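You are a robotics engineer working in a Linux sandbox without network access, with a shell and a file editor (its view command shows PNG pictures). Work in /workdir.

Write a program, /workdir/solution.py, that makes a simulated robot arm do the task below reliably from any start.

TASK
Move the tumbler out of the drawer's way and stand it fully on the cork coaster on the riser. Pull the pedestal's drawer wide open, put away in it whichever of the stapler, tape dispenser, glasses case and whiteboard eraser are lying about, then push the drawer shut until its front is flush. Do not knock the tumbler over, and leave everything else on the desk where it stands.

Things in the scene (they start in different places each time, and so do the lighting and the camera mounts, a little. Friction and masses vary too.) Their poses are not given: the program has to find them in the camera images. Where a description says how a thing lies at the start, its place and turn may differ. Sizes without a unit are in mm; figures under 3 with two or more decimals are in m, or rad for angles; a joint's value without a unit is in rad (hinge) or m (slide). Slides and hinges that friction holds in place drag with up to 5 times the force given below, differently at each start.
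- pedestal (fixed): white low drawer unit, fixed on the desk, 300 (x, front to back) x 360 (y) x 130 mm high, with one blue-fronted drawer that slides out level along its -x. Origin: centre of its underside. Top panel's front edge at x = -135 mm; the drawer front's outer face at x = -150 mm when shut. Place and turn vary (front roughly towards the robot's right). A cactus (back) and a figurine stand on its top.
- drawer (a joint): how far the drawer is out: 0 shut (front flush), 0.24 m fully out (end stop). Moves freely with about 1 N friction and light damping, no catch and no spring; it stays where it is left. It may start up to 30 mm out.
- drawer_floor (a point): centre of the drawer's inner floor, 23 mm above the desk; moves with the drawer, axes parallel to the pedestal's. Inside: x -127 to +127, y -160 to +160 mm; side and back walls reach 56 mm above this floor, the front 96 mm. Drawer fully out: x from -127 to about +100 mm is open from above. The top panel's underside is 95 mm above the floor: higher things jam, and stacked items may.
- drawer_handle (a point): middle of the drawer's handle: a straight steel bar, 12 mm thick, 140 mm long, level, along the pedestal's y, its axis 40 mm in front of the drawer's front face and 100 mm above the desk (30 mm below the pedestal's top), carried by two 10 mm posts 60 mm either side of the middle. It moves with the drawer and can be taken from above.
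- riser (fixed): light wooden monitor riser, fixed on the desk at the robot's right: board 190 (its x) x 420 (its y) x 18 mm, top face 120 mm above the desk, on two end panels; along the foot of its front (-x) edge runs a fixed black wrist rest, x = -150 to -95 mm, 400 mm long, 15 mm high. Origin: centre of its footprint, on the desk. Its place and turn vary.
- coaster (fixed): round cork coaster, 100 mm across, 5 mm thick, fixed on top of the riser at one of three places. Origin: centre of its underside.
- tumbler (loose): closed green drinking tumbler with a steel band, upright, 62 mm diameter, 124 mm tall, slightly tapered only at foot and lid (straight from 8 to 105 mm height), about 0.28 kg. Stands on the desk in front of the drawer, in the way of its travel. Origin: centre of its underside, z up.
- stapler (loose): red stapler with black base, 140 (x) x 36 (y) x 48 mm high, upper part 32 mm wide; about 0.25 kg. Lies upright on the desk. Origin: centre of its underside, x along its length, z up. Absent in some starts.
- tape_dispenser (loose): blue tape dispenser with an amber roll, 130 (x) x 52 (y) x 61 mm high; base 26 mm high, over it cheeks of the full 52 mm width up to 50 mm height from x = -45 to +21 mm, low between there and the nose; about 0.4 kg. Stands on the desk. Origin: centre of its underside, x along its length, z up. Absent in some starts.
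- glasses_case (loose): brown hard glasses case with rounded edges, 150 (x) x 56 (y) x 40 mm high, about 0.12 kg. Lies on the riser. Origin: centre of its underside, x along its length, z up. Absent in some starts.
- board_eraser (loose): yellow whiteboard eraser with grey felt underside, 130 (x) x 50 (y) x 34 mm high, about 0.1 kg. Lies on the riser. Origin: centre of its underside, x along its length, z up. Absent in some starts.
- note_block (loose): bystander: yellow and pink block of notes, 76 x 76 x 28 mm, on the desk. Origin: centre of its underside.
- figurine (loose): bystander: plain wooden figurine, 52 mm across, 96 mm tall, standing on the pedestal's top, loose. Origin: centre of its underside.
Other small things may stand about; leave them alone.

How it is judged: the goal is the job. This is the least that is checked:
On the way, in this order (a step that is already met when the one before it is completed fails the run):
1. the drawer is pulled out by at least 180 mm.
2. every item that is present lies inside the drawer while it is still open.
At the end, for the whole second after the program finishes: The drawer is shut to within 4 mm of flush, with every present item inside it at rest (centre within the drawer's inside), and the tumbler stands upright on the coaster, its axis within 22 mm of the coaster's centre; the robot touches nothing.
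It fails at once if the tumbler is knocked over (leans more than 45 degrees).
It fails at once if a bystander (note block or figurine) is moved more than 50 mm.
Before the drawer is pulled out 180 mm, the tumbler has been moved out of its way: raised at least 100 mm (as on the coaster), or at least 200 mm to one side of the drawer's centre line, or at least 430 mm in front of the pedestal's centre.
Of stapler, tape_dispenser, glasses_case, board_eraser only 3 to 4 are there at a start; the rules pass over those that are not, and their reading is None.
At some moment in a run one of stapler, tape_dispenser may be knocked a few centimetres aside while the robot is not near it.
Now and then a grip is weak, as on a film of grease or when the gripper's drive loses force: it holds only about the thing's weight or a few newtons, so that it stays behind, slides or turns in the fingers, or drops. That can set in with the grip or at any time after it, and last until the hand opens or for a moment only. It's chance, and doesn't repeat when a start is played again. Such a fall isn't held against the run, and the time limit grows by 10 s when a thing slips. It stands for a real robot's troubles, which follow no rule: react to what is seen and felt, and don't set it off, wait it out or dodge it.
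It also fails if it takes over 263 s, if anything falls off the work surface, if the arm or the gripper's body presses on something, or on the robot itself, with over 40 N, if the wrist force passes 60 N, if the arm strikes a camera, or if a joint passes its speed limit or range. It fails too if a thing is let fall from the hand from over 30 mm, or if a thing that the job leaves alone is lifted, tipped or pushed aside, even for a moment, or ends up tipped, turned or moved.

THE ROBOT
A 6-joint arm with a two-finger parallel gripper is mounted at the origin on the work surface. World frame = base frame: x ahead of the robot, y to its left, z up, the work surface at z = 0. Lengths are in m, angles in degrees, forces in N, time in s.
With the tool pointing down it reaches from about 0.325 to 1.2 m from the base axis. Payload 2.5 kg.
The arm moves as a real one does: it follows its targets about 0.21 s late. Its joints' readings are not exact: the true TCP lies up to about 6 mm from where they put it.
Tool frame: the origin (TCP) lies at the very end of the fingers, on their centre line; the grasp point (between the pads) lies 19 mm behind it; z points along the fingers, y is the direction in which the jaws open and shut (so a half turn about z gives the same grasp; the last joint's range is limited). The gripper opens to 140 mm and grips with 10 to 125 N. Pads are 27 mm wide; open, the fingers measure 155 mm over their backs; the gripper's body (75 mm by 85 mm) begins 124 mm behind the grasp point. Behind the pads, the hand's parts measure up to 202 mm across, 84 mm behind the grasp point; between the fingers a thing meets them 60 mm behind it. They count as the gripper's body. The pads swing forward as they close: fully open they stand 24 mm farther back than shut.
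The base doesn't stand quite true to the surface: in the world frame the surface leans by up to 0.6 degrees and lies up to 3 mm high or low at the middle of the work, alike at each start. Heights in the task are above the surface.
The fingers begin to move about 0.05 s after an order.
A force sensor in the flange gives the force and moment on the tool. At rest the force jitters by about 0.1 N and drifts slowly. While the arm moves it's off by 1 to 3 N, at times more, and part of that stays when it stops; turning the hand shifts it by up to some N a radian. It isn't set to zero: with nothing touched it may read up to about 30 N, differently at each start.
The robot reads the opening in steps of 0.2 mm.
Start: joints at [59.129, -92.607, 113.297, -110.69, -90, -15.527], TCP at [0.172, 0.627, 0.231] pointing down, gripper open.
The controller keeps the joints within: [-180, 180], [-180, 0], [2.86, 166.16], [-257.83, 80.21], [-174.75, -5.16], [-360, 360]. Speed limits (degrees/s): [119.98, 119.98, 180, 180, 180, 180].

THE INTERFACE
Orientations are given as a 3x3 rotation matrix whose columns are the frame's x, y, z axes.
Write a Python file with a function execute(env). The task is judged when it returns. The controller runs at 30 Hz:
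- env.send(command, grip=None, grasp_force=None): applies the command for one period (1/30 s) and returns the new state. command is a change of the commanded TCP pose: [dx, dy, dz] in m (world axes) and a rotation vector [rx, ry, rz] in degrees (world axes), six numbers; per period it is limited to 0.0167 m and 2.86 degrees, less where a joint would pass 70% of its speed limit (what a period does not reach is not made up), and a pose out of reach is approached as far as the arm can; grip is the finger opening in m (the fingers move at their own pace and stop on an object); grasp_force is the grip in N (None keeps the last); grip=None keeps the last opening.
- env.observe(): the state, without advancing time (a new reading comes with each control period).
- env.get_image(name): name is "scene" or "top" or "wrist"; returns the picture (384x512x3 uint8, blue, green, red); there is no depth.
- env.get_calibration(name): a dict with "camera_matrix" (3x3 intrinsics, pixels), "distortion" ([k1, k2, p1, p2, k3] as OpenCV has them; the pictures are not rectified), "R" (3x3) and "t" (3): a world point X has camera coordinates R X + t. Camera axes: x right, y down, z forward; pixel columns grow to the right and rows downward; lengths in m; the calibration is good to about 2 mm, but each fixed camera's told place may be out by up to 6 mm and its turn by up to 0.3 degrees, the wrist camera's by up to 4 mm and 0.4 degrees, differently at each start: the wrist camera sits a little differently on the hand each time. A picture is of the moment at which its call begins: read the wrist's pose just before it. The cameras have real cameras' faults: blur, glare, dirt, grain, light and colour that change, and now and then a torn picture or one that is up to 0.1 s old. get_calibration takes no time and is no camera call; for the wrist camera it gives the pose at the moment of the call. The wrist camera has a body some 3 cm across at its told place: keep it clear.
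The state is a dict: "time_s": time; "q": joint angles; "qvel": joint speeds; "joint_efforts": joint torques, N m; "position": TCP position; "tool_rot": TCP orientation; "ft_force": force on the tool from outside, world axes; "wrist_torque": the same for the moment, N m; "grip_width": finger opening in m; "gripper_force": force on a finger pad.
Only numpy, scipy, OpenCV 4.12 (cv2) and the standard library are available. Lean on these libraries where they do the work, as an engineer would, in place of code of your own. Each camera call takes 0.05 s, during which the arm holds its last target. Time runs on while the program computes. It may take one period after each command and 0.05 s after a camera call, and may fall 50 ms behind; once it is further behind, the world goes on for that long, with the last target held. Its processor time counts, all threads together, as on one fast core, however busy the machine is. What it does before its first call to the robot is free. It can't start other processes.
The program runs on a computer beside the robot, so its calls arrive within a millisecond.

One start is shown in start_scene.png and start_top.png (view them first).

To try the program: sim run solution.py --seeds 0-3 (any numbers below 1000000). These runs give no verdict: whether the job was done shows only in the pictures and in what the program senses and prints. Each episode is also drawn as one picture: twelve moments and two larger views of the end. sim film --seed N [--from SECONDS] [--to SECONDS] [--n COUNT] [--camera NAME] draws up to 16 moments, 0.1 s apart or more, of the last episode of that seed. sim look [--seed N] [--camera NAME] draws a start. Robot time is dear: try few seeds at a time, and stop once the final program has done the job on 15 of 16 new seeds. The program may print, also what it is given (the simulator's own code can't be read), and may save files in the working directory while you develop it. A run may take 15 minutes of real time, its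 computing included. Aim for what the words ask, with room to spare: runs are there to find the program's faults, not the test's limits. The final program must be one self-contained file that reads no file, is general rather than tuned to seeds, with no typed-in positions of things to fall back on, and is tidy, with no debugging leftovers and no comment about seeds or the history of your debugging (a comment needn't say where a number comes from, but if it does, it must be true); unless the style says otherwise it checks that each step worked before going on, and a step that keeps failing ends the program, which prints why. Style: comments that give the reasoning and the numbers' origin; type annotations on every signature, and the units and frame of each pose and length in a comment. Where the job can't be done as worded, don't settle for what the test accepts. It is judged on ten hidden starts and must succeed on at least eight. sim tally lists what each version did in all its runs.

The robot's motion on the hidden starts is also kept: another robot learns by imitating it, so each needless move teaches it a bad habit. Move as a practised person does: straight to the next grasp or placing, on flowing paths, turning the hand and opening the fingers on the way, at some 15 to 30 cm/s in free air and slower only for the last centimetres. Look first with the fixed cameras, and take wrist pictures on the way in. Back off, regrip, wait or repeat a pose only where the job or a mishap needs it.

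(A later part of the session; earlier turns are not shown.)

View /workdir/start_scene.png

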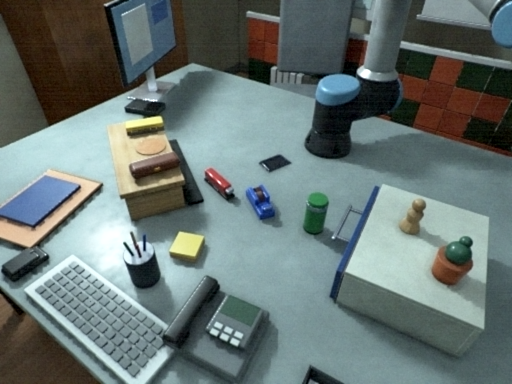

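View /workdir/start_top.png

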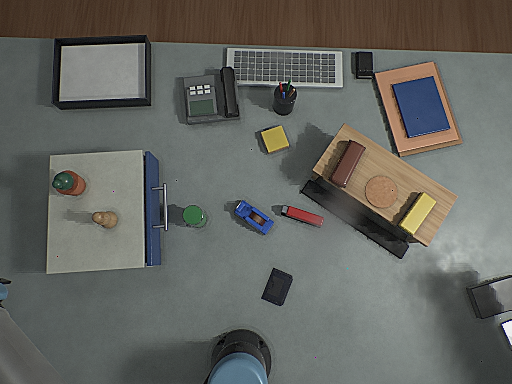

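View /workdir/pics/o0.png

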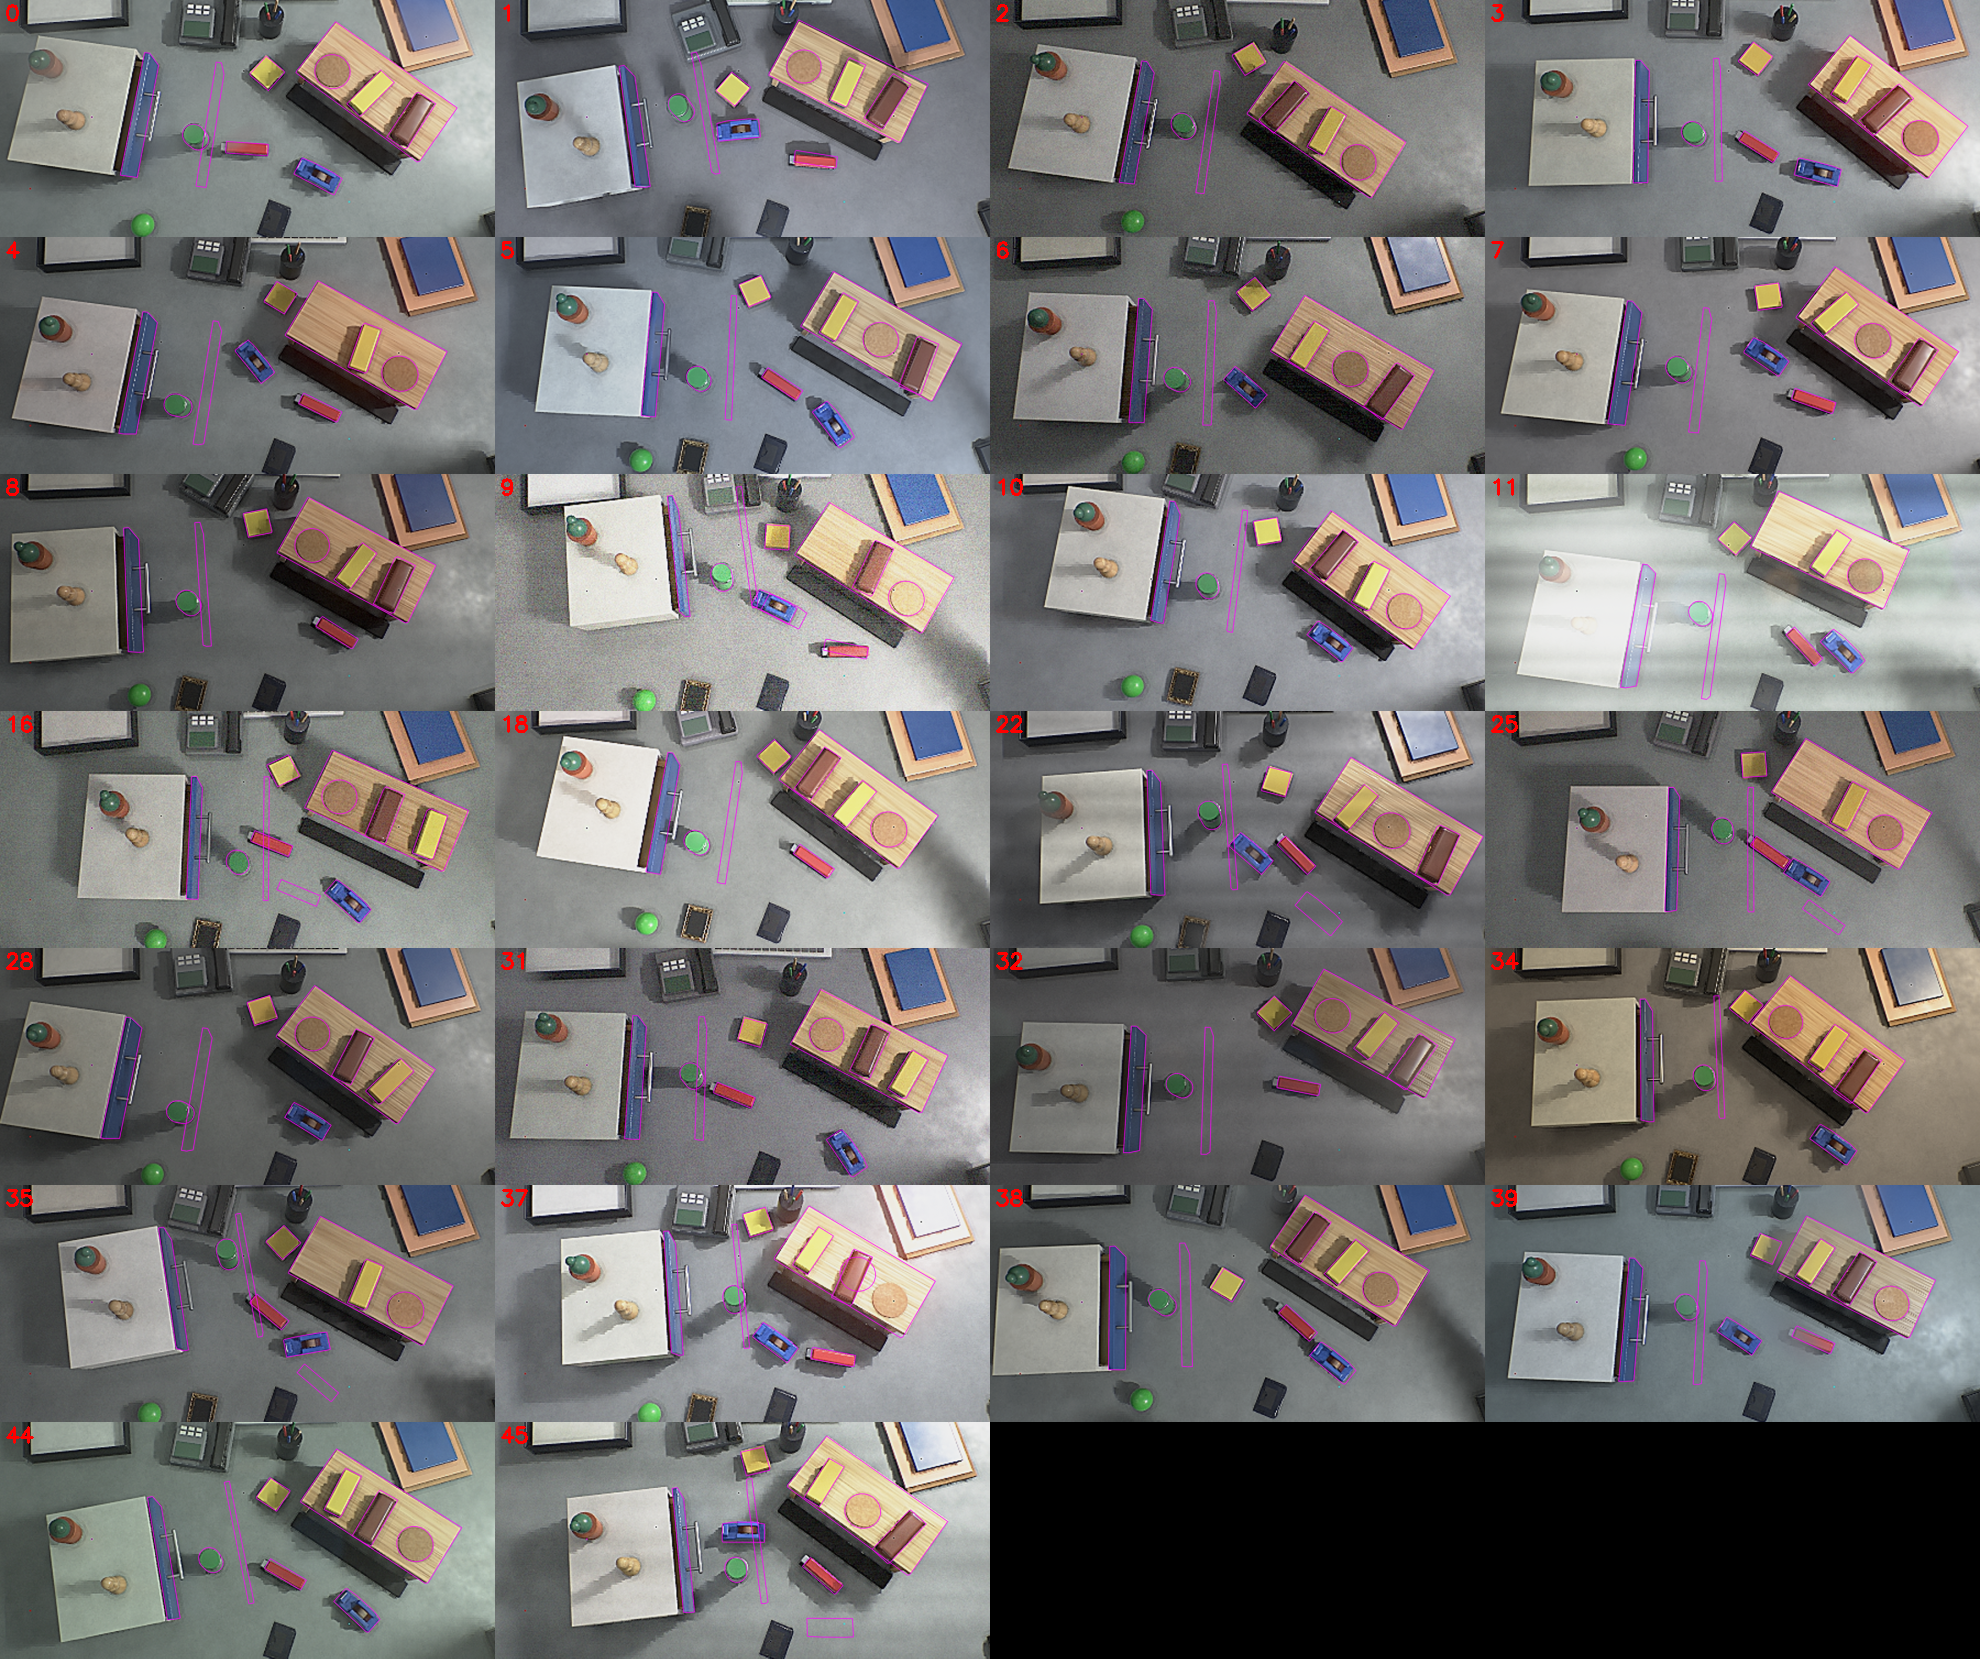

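```bash
cd /workdir; cat > dev/ed.py <<'E'
class Ed:
    def __enter__(self): self.s=open('/workdir/solution.py').read(); return self
    def __call__(self,a,b):
        assert self.s.count(a)==1,(self.s.count(a),a); self.s=self.s.replace(a,b)
    def between(self,a,b,new):
        i=self.s.index(a); j=self.s.index(b,i); self.s=self.s[:i]+new+self.s[j:]
    def __exit__(self,t,*a):
        if t is None: open('/workdir/solution.py','w').write(self.s)
E
PYTHONPATH=dev python3 - <<'E'
from ed import Ed
with Ed() as r:
    r('''    def score(self''','''    def erase(self, thing: Thing) -> None:
        """Paint a thing over with the colour about it, so that later searches pass it by."""
        hull = cv2.convexHull(self.project(corners(solid(thing))).round().astype(np.int32))
        covered = cv2.dilate(cv2.fillConvexPoly(np.zeros_like(self.usable), hull, 1), np.ones((5, 5)))
        about = cv2.dilate(covered, np.ones((9, 9))) > covered
        self.log[covered > 0] = np.median(self.log[about], axis=0)

    def score(self''')
    r.between("        self.notes = locate","    @staticmethod",'''        self.notes = locate(views, NOTES, np.array([0.6, 0.0, 0.0]), 0.35, self.on_desk)[0]
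        self.top_view = copy.deepcopy(views[0])
        for view in views:
            view.erase(self.notes)  # in warm light its pink half looks like the stapler
        board = at_height(self.riser.pose, RISER.size[2])
        finds = [locate(views, kind, np.array([0.5, -0.1, 0.0]), 0.42, self.on_desk) for kind in (STAPLER, TAPE)]
        finds += [locate(views, kind, board, 0.2, self.on_riser) for kind in (CASE, ERASER)]
        self.items = [thing for thing, strength in finds if strength > thing.kind.faintest]
        self.stored: list[Thing] = []
        self.clutter = self.map_clutter(self.top_view)
        for view, item in product(views, self.items):
            view.erase(item)  # the brown case is more like cork than the coaster is
        self.coaster = self.need(views, COASTER, board, 0.2, self.room_for_coaster)

''')
    r("import math","import copy\nimport math")
    r('''        robot.move(shifted(robot.goal, z=HEADROOM + 0.01), CARRY)
''','''        # One end may lie under the open drawer's handle: then it is drawn out as it leaves the desk.
        short = 0.02 - side_gap(solid(thing), self.desk.drawer_face(self.desk.out)[1])
        if short > 0 and thing.pose[2] == 0.0:
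            outward = -turn(self.desk.front.pose[3])[:2, 0] * short
            robot.move(robot.goal + (*outward, 0.012, 0.0), NEAR, ramp=8)
        robot.move(shifted(robot.goal, z=HEADROOM), CARRY)
''')
    r("first = 0 if at_once else max(0, len(self.queue) - ramp + 1)","first = 0 if at_once else max(0, len(self.queue) - min(ramp, self.last_ramp) + 1)\n        self.last_ramp = ramp")
    r("        self.queue = np.zeros((0, 4))\n","        self.queue = np.zeros((0, 4))\n        self.last_ramp = RAMP\n")
E
cat > dev/hooks.py <<'E'

# ---- development hooks
import pickle as _pk
np.set_printoptions(precision=1,suppress=True,linewidth=200)
_exec=execute
class _Env:
    def __init__(s,e): s.e=e; s.log=[]; s.ims=[]; s.fits=[]
    def observe(s): return s.e.observe()
    def get_calibration(s,n): return s.e.get_calibration(n)
    def get_image(s,n):
        c=s.e.get_calibration(n); st=s.e.observe(); im=s.e.get_image(n); s.ims.append((n,st,c,im)); return im
    def send(s,c,grip=None,grasp_force=None):
        st=s.e.send(c,grip=grip,grasp_force=grasp_force); s.log.append((c,grip,st)); return st
def execute(env):
    global fit
    E=_Env(env); T=lambda:f"[{env.observe()['time_s']:.1f}]"
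    f0=fit
    def fit(views,thing,*a,**k):
        r=f0(views,thing,*a,**k)
        if views[0].focal<200 and len(views)==1: E.fits.append((max(i for i,m in enumerate(E.ims) if m[0]=='wrist'),thing.kind.name,thing.kind.hull,thing.pose.copy(),r[0],r[1],views[0].usable))
        return r
    a0=Job.attempt
    def att(s,what,*a): print(T(),what); return a0(s,what,*a)
    Job.attempt=att
    s0=Job.sight
    def sight(s,thing,*a,**k):
        n=len(E.fits); r=s0(s,thing,*a,**k)
        print('  ',T(),'see',thing.kind.name,'NONE' if r[0] is None else '',*[f'{((f[4]-f[3])*[1e3,1e3,0,57.3])[[0,1,3]]} {f[5]:.2f}' for f in E.fits[n:]],f'z {s.robot.position[2]:.3f}'); return r
    Job.sight=sight
    g0=Robot.give_way
    def gw(s): print('  ',T(),'contact',s.position*1e3,s.jolt,'left',len(s.queue),'w',round(s.width*1e3,1)); g0(s)
    Robot.give_way=gw
    i=int(abs(env.get_calibration('top')['t'][0])*1e9)%100000; print('id',i)
    try: _exec(E)
    finally: _pk.dump((E.log,E.ims,E.fits),open(f'/workdir/data/run_{i}.pkl','wb'))
E
cat > dev/run.sh <<'E'
cd /workdir; cat solution.py dev/hooks.py > dev/logged.py; sim run dev/logged.py --seeds $1 | tee data/last.txt | grep -v ' id \| printed:' | sed 's/(forces smoothed.*limit)//'
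awk '/^seed [0-9]+:/{s=$2+0} / id /{print "data/run_"$2".pkl data/r"s".pkl"}' data/last.txt | xargs -L1 mv
E
cat > dev/wr.py <<'E'
import pickle,sys,cv2,numpy as np; sys.path.insert(0,'.')
from solution import *
tiles=[]
for s in sys.argv[1].split(','):
  log,ims,fits=pickle.load(open(f'data/r{s}.pkl','rb')); last=-9
  t0,t1=(float(sys.argv[2]),float(sys.argv[3])) if len(sys.argv)>2 else (0,999)
  for i,(n,st,c,im) in enumerate(ims):
    if not t0<=st['time_s']<=t1 or (len(sys.argv)==2 and (n!='wrist' or st['time_s']-last<.6)): continue
    last=st['time_s'];v=View(im,c); big=cv2.resize((255*(im/255)**.7).astype('uint8'),None,fx=1.5,fy=1.5,interpolation=cv2.INTER_CUBIC)
    for f in fits:
        if f[0]==i:
            cv2.polylines(big,[cv2.convexHull(((v.project(to_world(f[4],f[2]))*1.5+.25)*16).astype('int32'))],True,(255,0,255),1,cv2.LINE_AA,4)
            big[cv2.Canny(cv2.resize(f[6]*255,None,fx=1.5,fy=1.5),50,100)>0]=(0,200,200)
    tiles.append(cv2.putText(big[60:460,160:640].copy(),f"{s} {st['time_s']:.2f}",(5,20),0,.7,(0,0,255),2))
tiles+= [tiles[0]*0]*(-len(tiles)%4)
cv2.imwrite('pics/w.png',np.vstack([np.hstack(tiles[r:r+4]) for r in range(0,len(tiles),4)]))
E
bash dev/run.sh 0; python3 dev/wr.py 0
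```

View /workdir/pics/w.png

```text
seed 0: ran (17.63 s, 0.97 s of it while the program computed)
  peaks : {'wrist_N': 26.28, 'joint_speed': 0.29}
    [0.0] look over the desk
    To put away: stapler, tape dispenser, glasses case, eraser
    [1.3] stand the tumbler on the coaster
       [4.3] see tumbler  [ -8.2  -4.7 -25.9] 0.84 [-8.4 -5.3 45.5] 0.76 z 0.216
       [8.9] see coaster  [-1.4  4.  -0.9] 0.57 [ 0.6 -1.  -0.4] 0.60 [-1.1  3.5 -0.9] 0.55 z 0.229
       [10.0] contact [ 653.6 -271.5  182.5] [-1.1  0.8  8. ] left 13 w 60.8
    [10.3] open the drawer
       [13.5] see drawer front  [-17.8   0.5   0.2] 0.49 [-13.6  -1.2   0.3] 0.51 [-14.6  -1.7   0.4] 0.41 z 0.197
       [16.2] contact [498.9  90.6  82. ] [  7.9  -0.5 -16.3] left 12 w 10.9
    While trying to open the drawer: the hand bumped into something.
    Stopped: no recovery.
seed 0 drawn, picture: /workdir/pics/film_29_0.png
1 run
```

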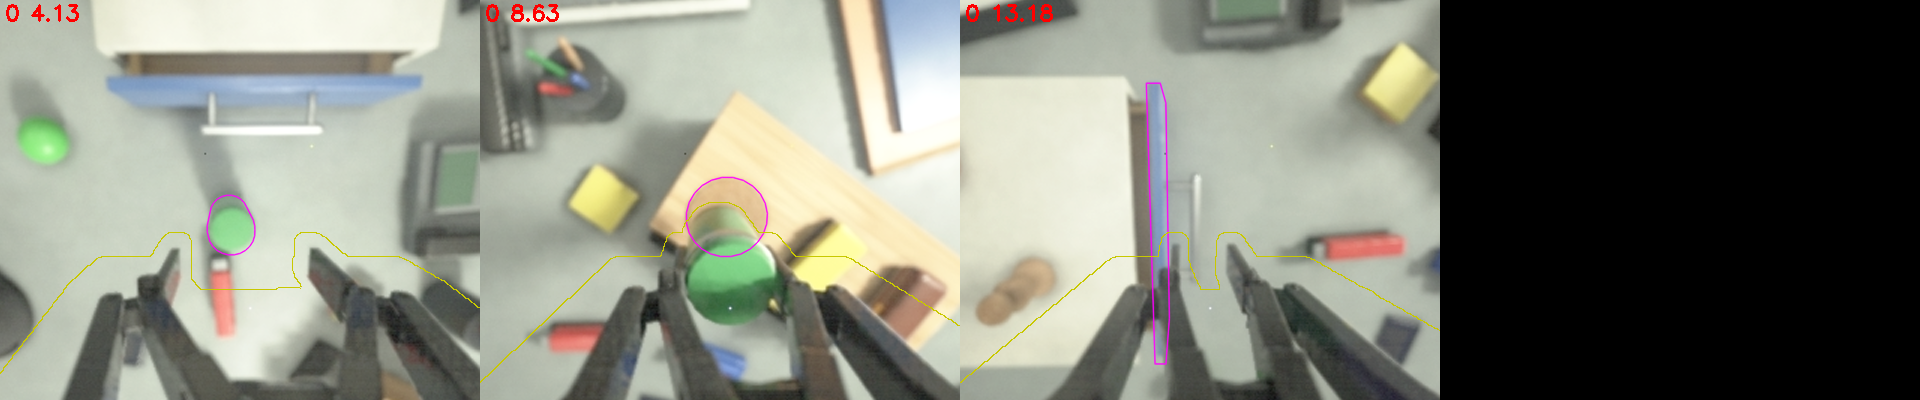

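```bash
cd /workdir; cat > dev/lg.py <<'E'
import pickle,sys,numpy as np
np.set_printoptions(precision=1,suppress=True,linewidth=200,sign=' ')
log,ims,fits=pickle.load(open(f'data/r{sys.argv[1]}.pkl','rb'));f0=log[0][2]['ft_force'];m0=log[0][2]['wrist_torque']
for c,g,s in log[::int(sys.argv[4]) if len(sys.argv)>4 else 1]:
    if float(sys.argv[2])<=s['time_s']<=float(sys.argv[3]): print(f"{s['time_s']:.2f}",s['position']*1e3,s['ft_force']-f0,(s['wrist_torque']-m0)*10,f"{s['grip_width']*1e3:.1f} {s['gripper_force']:.1f}")
E
python3 dev/lg.py 0 5.3 16.4 3; cat > dev/dim.py <<'E'
import pickle,sys; sys.path.insert(0,'.')
from solution import *
np.set_printoptions(precision=4,suppress=True)
log,ims,fits=pickle.load(open('data/r0.pkl','rb'))
fr=[f for f in fits if f[1]=='drawer front'];print(fr[0][3],fr[0][4])
for i in (6,7):
    v=View(ims[i][3],ims[i][2]);p,q=fit([v],Thing(FRONT,fr[0][3]),.015);print(p,q)
    pa,q=fit([v],Thing(PANEL,shifted(p,.171)),.02);print(to_local(p,pa[:3]),q,pa[3])
    pts,n,px=find_edges(v,Thing(FRONT,p),.01); r=((px-v.project(to_world(p,pts)))*n).sum(1)
    print(np.c_[pts,r][::2].T)
cv2.imwrite('pics/z.png',cv2.resize(ims[6][3][50:270,160:400],None,fx=5,fy=5,interpolation=cv2.INTER_CUBIC))
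E
python3 dev/dim.py
```

View /workdir/pics/z.png

```text
5.30 [ 468.4  114.9  100.8] [-0.3  0.9 -1.1] [ 1.  -0.  -0.1] 101.9 0.0
5.40 [ 468.4  114.9   89.1] [-1.7  0.7 -1.5] [ 0.4  0.2  0.1] 101.9 0.0
5.50 [ 468.3  114.9   78.3] [-1.8  0.2 -1.1] [ 0.6  0.2  0.1] 101.9 0.0
5.60 [ 468.1  114.9   69.6] [-1.9  0.8 -0.5] [ 1.   0.4 -0.1] 101.9 0.0
5.70 [ 468.   114.9   64.2] [-1.3  0.1 -1. ] [ 0.5  0.2  0. ] 101.9 0.0
5.80 [ 468.   114.9   61.7] [-1.5  0.9 -0.7] [ 0.9  0.2  0.1] 101.9 0.0
5.90 [ 468.   114.9   60.7] [-1.1  0.4 -0.3] [ 0.7  0.1  0. ] 99.7 0.0
6.00 [ 468.1  114.9   60.2] [-0.6  0.7 -0.3] [ 0.8  0.2  0. ] 75.4 0.0
6.10 [ 468.3  114.9   60.3] [-1.9  1.4  3.6] [ 1.7  5.5 -0. ] 60.8 25.1
6.20 [ 468.4  114.8   60.3] [-2.4  1.2  5.7] [ 1.9  8.1  0. ] 60.8 25.3
6.30 [ 468.3  114.9   60.4] [-0.3  0.9 -1. ] [ 0.3 -2.1 -0.1] 60.8 25.2
6.40 [ 467.8  114.9   61.6] [-1.2  0.4 -3.8] [ 0.7  0.3  0. ] 60.8 25.4
6.50 [ 467.6  114.9   67.3] [-2.2  0.2 -4.3] [ 0.5  0.4  0.1] 60.8 25.5
6.60 [ 467.8  114.9   79.2] [-1.6 -0.3 -3.9] [ 0.7  0.3  0.1] 60.8 25.5
6.70 [ 468.5  114.    95.8] [-0.1  1.3 -2.6] [ 1.8  0.5 -0. ] 60.8 25.5
6.80 [ 470.8  110.   112.9] [-2.4  1.8 -2.8] [ 2.8  1.3 -0.1] 60.8 25.5
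6.90 [ 475.5  100.4  127.1] [-2.1  1.1  0.3] [ 2.5  1.3  0.1] 60.8 25.5
7.00 [ 482.9   85.1  137.8] [-1.   1.4 -2.4] [ 1.6  0.8  0. ] 60.8 25.5
7.10 [ 492.    66.3  145.9] [-0.   1.4 -1.8] [ 1.1  0.3  0. ] 60.8 25.5
7.20 [ 501.8   45.9  153.1] [ 0.3  1.1 -2.5] [ 0.7 -0.  -0. ] 60.8 25.5
7.30 [ 512.    24.7  159.9] [ 1.3 -0.5 -3.3] [-0.2 -0.2 -0.1] 60.8 25.5
7.40 [ 522.3    3.2  166.4] [ 1.4 -0.2 -1.6] [-0.3 -0.2 -0. ] 60.8 25.4
7.50 [532.6 -18.4 172.9] [ 2.4 -0.1 -2.2] [-0.2 -0.4 -0.1] 60.8 25.4
7.60 [542.9 -40.  179.4] [ 3.2 -0.8 -3.3] [-0.7 -0.6 -0.1] 60.8 25.4
7.70 [553.3 -61.7 185.8] [ 3.1 -0.7 -3.8] [-0.8 -0.4  0.1] 60.8 25.4
7.80 [563.6 -83.3 192.2] [ 3.8 -1.5 -2.6] [-1.2 -0.1  0.2] 60.8 25.4
7.90 [ 574.  -105.   198.7] [ 4.1 -1.1 -2. ] [-1.2 -0.3  0.1] 60.8 25.4
8.00 [ 584.3 -126.7  205.1] [ 3.3 -2.8 -2.4] [-1.4 -0.1  0.1] 60.8 25.4
8.10 [ 594.7 -148.4  211.6] [ 5.  -3.1 -2.4] [-1.7 -0.2  0.1] 60.8 25.4
8.20 [ 605.1 -170.   218. ] [ 3.8 -3.4 -2.1] [-1.7  0.   0.2] 60.8 25.4
8.30 [ 615.4 -191.7  224.4] [ 5.7 -4.7 -2.9] [-1.8  0.1  0.1] 60.8 25.4
8.40 [ 625.8 -213.4  230.8] [ 5.  -5.4 -1.8] [-2.2  0.2  0.4] 60.8 25.4
8.50 [ 635.7 -234.3  236.6] [ 5.8 -5.6 -2.4] [-3.1 -0.2  0.3] 60.8 25.4
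8.60 [ 644.2 -252.1  239.7] [ 6.4 -8.6 -2.3] [-4.8 -0.5  0.3] 60.8 25.4
8.75 [ 651.4 -267.9  235.7] [ 6.4 -7.1 -2.8] [-4.  -0.1  0.2] 60.8 25.5
8.95 [ 654.1 -273.8  223.9] [ 4.  -8.2 -2.7] [-3.4  0.4  0.4] 60.8 25.5
9.05 [ 654.4 -274.5  217.3] [ 4.6 -7.9 -2.4] [-3.   0.6  0.4] 60.8 25.5
9.15 [ 654.4 -274.   208.9] [ 6.  -6.9 -2.1] [-2.8  0.4  0.4] 60.8 25.5
9.25 [ 653.9 -272.8  200.4] [ 5.4 -7.2 -2.5] [-2.6  0.6  0.5] 60.8 25.5
9.35 [ 653.6 -272.   194.1] [ 6.5 -7.  -3.5] [-2.5  0.4  0.4] 60.8 25.5
9.45 [ 653.4 -271.6  190.5] [ 5.  -7.2 -2.8] [-2.7  0.7  0.6] 60.8 25.5
9.55 [ 653.4 -271.5  188.3] [ 5.4 -7.3 -2.8] [-2.7  0.6  0.4] 60.8 25.5
9.65 [ 653.4 -271.4  186.8] [ 5.1 -8.2 -2.1] [-2.8  0.6  0.5] 60.8 25.5
9.75 [ 653.4 -271.4  185.5] [ 5.2 -8.2 -2.5] [-3.   0.7  0.4] 60.8 25.5
9.85 [ 653.4 -271.4  184.2] [ 5.9 -7.4 -1.7] [-2.8  0.5  0.4] 60.8 25.5
9.95 [ 653.4 -271.4  183. ] [ 5.4 -7.6 -1.7] [-2.9  0.4  0.5] 60.8 25.5
10.05 [ 653.8 -271.6  182.3] [ 3.5 -4.8  9.9] [ 9.3  6.9  0.6] 60.8 26.3
10.15 [ 653.9 -271.6  182.4] [ 4.3 -5.2  6.4] [ 6.   6.4  0.6] 60.8 26.0
10.25 [ 653.6 -271.5  182.4] [ 5.  -7.3  0.4] [-2.8  0.6  0.5] 78.9 0.0
10.35 [ 653.6 -271.5  182.7] [ 5.4 -7.7  0. ] [-2.9  0.5  0.4] 84.8 0.0
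10.45 [ 653.5 -271.4  182.9] [ 5.4 -7.  -0.5] [-2.9  0.4  0.5] 84.8 0.0
10.55 [ 653.4 -271.4  184.7] [ 5.4 -7.  -0.7] [-2.7  0.7  0.5] 84.8 0.0
10.65 [ 653.3 -271.3  191.5] [ 5.9 -7.7 -1.2] [-2.9  0.3  0.5] 84.8 0.0
10.75 [ 653.4 -271.4  205.6] [ 4.7 -8.1 -1.1] [-3.   0.6  0.5] 84.8 0.0
10.85 [ 653.6 -271.1  225.7] [ 4.9 -8.  -1.3] [-3.3  0.4  0.5] 84.8 0.0
10.95 [ 653.2 -268.1  246.6] [ 6.9 -8.8 -0. ] [-4.6 -0.1  0.4] 84.8 0.0
11.05 [ 651.1 -258.7  262.9] [ 6.8 -8.4  0.8] [-4.9  0.1  0.5] 84.8 0.0
11.15 [ 647.1 -241.6  272.3] [ 5.1 -8.2 -0.6] [-4.4  0.3  0.5] 84.8 0.0
11.25 [ 641.9 -219.   276.4] [ 5.4 -7.3  0.4] [-3.5  0.4  0.6] 66.5 0.0
11.35 [ 636.1 -193.9  278.2] [ 4.7 -7.4  0. ] [-3.   0.5  0.6] 41.7 0.0
11.45 [ 630.  -167.7  278.8] [ 5.6 -8.1 -1.4] [-3.   0.3  0.3] 37.9 0.0
11.55 [ 623.8 -141.1  279.1] [ 5.  -7.3 -0.9] [-3.   0.7  0.4] 37.9 0.0
11.65 [ 617.6 -114.4  279.1] [ 6.3 -7.7  0.7] [-3.1  0.4  0.4] 37.9 0.0
11.75 [611.4 -87.6 279.2] [ 5.5 -8.5 -0.2] [-2.9  0.6  0.4] 37.9 0.0
11.85 [605.1 -60.8 279.2] [ 5.  -8.1  0.2] [-3.1  0.6  0.4] 37.9 0.0
11.95 [598.9 -34.  279.2] [ 7.2 -8.1 -0.9] [-2.9  0.5  0.4] 37.9 0.0
12.05 [592.6  -7.2 279.1] [ 5.2 -7.1 -1.3] [-2.9  0.6  0.4] 37.9 0.0
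12.15 [ 586.3   19.6  279.1] [ 7.  -7.6 -0.7] [-3.   0.4  0.4] 37.9 0.0
12.25 [ 580.1   46.3  279.1] [ 5.1 -5.9 -0.4] [-2.8  0.7  0.6] 37.9 0.0
12.35 [ 573.8   73.1  279.1] [ 5.9 -6.6 -0.5] [-2.7  0.7  0.4] 37.9 0.0
12.45 [ 567.5   99.9  279.1] [ 3.9 -7.4  0.5] [-3.1  0.7  0.4] 37.9 0.0
12.55 [ 561.2  126.6  279. ] [ 5.4 -6.4  0.8] [-2.9  0.5  0.5] 37.9 0.0
12.65 [ 555.   153.4  279. ] [ 5.9 -7.   0. ] [-2.9  0.4  0.4] 37.9 0.0
12.75 [ 548.8  179.7  278.6] [ 4.1 -7.1  1.3] [-2.1  0.7  0.4] 37.9 0.0
12.85 [ 543.3  203.2  275.8] [ 4.4 -6.2  1.2] [-1.3  1.   0.5] 37.9 0.0
12.95 [ 539.2  220.5  267.1] [ 5.2 -7.   1.5] [-1.2  1.   0.5] 37.9 0.0
13.05 [ 536.8  230.4  251.9] [ 5.6 -6.6  0.9] [-1.6  0.9  0.5] 37.9 0.0
13.15 [ 535.5  234.8  233.5] [ 6.4 -6.6 -0.6] [-2.1  0.7  0.4] 37.9 0.0
13.30 [ 534.6  237.1  209.1] [ 5.6 -7.4 -1.6] [-2.8  0.9  0.5] 37.9 0.0
13.50 [ 534.4  237.7  190. ] [ 5.3 -6.5 -0.3] [-2.7  0.5  0.5] 37.9 0.0
13.60 [ 534.3  237.7  182.6] [ 5.7 -7.3  0.3] [-3.2  0.1  0.5] 37.9 0.0
13.70 [ 533.   237.6  173.5] [ 6.1 -7.3 -0. ] [-2.9 -0.3  0.5] 37.9 0.0
13.80 [ 528.8  237.1  162.8] [ 5.3 -7.9  0.9] [-2.8  0.4  0.4] 37.9 0.0
13.90 [ 524.4  236.6  151.4] [ 3.9 -7.3  0.1] [-2.8  1.3  0.5] 37.9 0.0
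14.00 [ 522.   236.3  139.8] [ 5.9 -6.4  0.4] [-2.9  0.6  0.4] 37.9 0.0
14.10 [ 520.9  236.2  128. ] [ 5.  -6.8  1.2] [-3.   0.5  0.4] 37.9 0.0
14.20 [ 520.5  236.1  116.3] [ 5.  -6.8 -0.5] [-2.9  0.8  0.6] 37.9 0.0
14.30 [ 520.3  236.1  105. ] [ 5.3 -6.9 -0.1] [-2.9  0.7  0.5] 37.9 0.0
14.40 [ 520.1  236.1   95.3] [ 6.1 -8.3 -0.5] [-3.1  0.6  0.3] 37.9 0.0
14.50 [ 520.   236.    88.7] [ 5.3 -6.4  0.1] [-2.6  0.6  0.5] 37.9 0.0
14.60 [ 519.9  236.    85.3] [ 5.5 -7.1 -0.6] [-3.1  0.6  0.4] 37.9 0.0
14.70 [ 520.   236.    83.9] [ 5.6 -7.1 -0.7] [-2.9  0.5  0.5] 37.9 0.0
14.80 [ 520.   236.    83.3] [ 5.4 -7.2 -0.6] [-2.8  0.4  0.4] 19.8 0.0
14.90 [ 520.1  236.1   83.3] [ 0.9 -7.5  7.3] [-4.2 15.5 -0.5] 10.9 19.6
15.00 [ 520.1  236.1   83.3] [ 0.2 -7.7  8.3] [-5.1 18.3 -0.5] 10.9 19.7
15.10 [ 520.1  236.    83.3] [ 1.1 -5.6  7.9] [ 0.8 16.3 -0.4] 10.9 19.7
15.20 [ 519.9  235.    83.3] [ 1.8 -4.   6.8] [ 8.  12.9 -0.3] 10.9 19.5
15.30 [ 519.3  230.6   83.3] [ 2.2 -3.3  5.1] [ 9.6 12.1 -0.5] 10.9 19.5
15.40 [ 518.   221.7   83.2] [ 1.9 -2.7  4. ] [10.  12.4 -0.4] 10.9 19.3
15.50 [ 516.2  208.8   83.1] [ 2.2 -3.5  2.5] [ 9.4 12.5 -0.4] 10.9 19.2
15.60 [ 513.8  193.8   82.8] [ 2.2 -3.8 -0.3] [ 9.2 12.7 -0.4] 10.9 18.9
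15.70 [ 511.5  177.9   82.7] [ 2.9 -3.  -2.7] [ 8.8  9.1 -0.4] 10.9 18.7
15.80 [ 509.2  161.7   82.6] [ 4.6 -3.4 -7.1] [ 7.7  3.7 -0.3] 10.9 18.4
15.90 [ 506.9  145.3   82.5] [  7.   -3.8 -10.3] [ 7.  -3.4 -0.4] 10.9 18.1
16.00 [ 504.5  128.9   82.4] [  8.6  -4.5 -13. ] [  6.  -10.8  -0.3] 10.9 17.7
16.10 [ 502.1  112.5   82.2] [ 11.5  -4.9 -17.9] [  5.  -18.5  -0. ] 10.9 17.4
16.20 [ 499.7   96.1   82.1] [ 13.1  -5.5 -22.5] [  4.  -26.7  -0.1] 10.9 17.0
16.30 [ 497.4   80.    81.9] [ 15.  -10.9 -25.7] [ -7.3 -32.2  -0.1] 10.9 16.7
[0.5413 0.2847 0.     1.4227] [0.5235 0.2853 0.     1.4257]
[0.5306 0.28   0.     1.4284] 0.8875
[ 0.1675 -0.0011  0.    ] 0.275 1.4242430774371295
[[ 0.0032 -0.0075 -0.0075 -0.0075 -0.0075 -0.0075 -0.0075 -0.0075 -0.0075
  -0.0075 -0.0075 -0.0075 -0.0075 -0.0075 -0.0075 -0.0075 -0.0075 -0.0075
  -0.0075 -0.0075 -0.0053  0.0075  0.0075  0.0075  0.0075  0.0075  0.0075
   0.0075  0.0075  0.0075  0.0075  0.0075  0.0075  0.0075  0.0075  0.0075
   0.0075  0.0075  0.0075  0.0075]
 [-0.178  -0.178  -0.178  -0.178  -0.1765 -0.1508 -0.1252 -0.0996 -0.0739
  -0.0483 -0.0227  0.003   0.0286  0.0542  0.0799  0.1055  0.1312  0.1568
   0.178   0.178   0.178   0.1732  0.1545  0.1357  0.117   0.0983  0.0796
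   0.0608  0.0421  0.0234  0.0046 -0.0141 -0.0328 -0.0516 -0.0703 -0.089
  -0.1078 -0.1265 -0.1452 -0.164 ]
 [ 0.119   0.1064  0.0723  0.0381  0.006   0.006   0.006   0.006   0.006
   0.006   0.006   0.006   0.006   0.006   0.006   0.006   0.006   0.006
   0.0155  0.0708  0.119   0.119   0.119   0.119   0.119   0.119   0.119
   0.119   0.119   0.119   0.119   0.119   0.119   0.119   0.119   0.119
   0.119   0.119   0.119   0.119 ]
 [-3.5    -1.25   -1.25   -1.     -1.     -0.25   -0.25   -0.5     0.
  -0.25   -0.25   -0.25   -0.25   -0.5     1.      0.75    0.25   -0.5
  -0.75   -1.25   -1.75   -1.25   -0.5     0.25    0.25    0.25    0.25
   0.      0.      0.25    0.     -0.25    0.     -0.25   -0.5    -0.5
  -0.25   -0.75   -2.     -2.5   ]]
[0.5295 0.2827 0.     1.4257] 0.9375
[ 0.1681 -0.0007  0.    ] 0.3125 1.425525504028445
[[ 0.0033 -0.0075 -0.0075 -0.0075 -0.0075 -0.0075 -0.0075 -0.0075 -0.0075
  -0.0075 -0.0075 -0.0075 -0.0075 -0.0075 -0.0075 -0.0075 -0.0075 -0.0075
  -0.0075 -0.0059  0.0075  0.0075  0.0075  0.0075  0.0075  0.0075  0.0075
   0.0075  0.0075  0.0075  0.0075  0.0075  0.0075  0.0075  0.0075  0.0075
   0.0075  0.0075  0.0075]
 [-0.178  -0.178  -0.178  -0.178  -0.178  -0.1538 -0.1276 -0.1015 -0.0623
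  -0.0361 -0.01    0.0161  0.0423  0.0815  0.1076  0.1338  0.1599  0.178
   0.178   0.178   0.1739  0.1551  0.1364  0.1176  0.0988  0.0801  0.0613
   0.0425  0.0238  0.005  -0.0138 -0.0325 -0.0513 -0.0701 -0.0889 -0.1076
  -0.1264 -0.1452 -0.1639]
 [ 0.119   0.1071  0.0742  0.0413  0.0084  0.006   0.006   0.006   0.006
   0.006   0.006   0.006   0.006   0.006   0.006   0.006   0.006   0.0217
   0.0728  0.119   0.119   0.119   0.119   0.119   0.119   0.119   0.119
   0.119   0.119   0.119   0.119   0.119   0.119   0.119   0.119   0.119
   0.119   0.119   0.119 ]
 [-1.     -0.5    -0.5    -0.5    -0.5     0.     -0.25   -0.5     0.
   0.      0.      0.      0.5     1.25    0.5     0.      0.     -0.25
  -0.5    -1.25   -1.5    -1.      0.      0.25    0.25    0.25    0.25
   0.25    0.25    0.25    0.25    0.      0.      0.     -0.25    0.
  -0.5    -1.75   -2.    ]]
```

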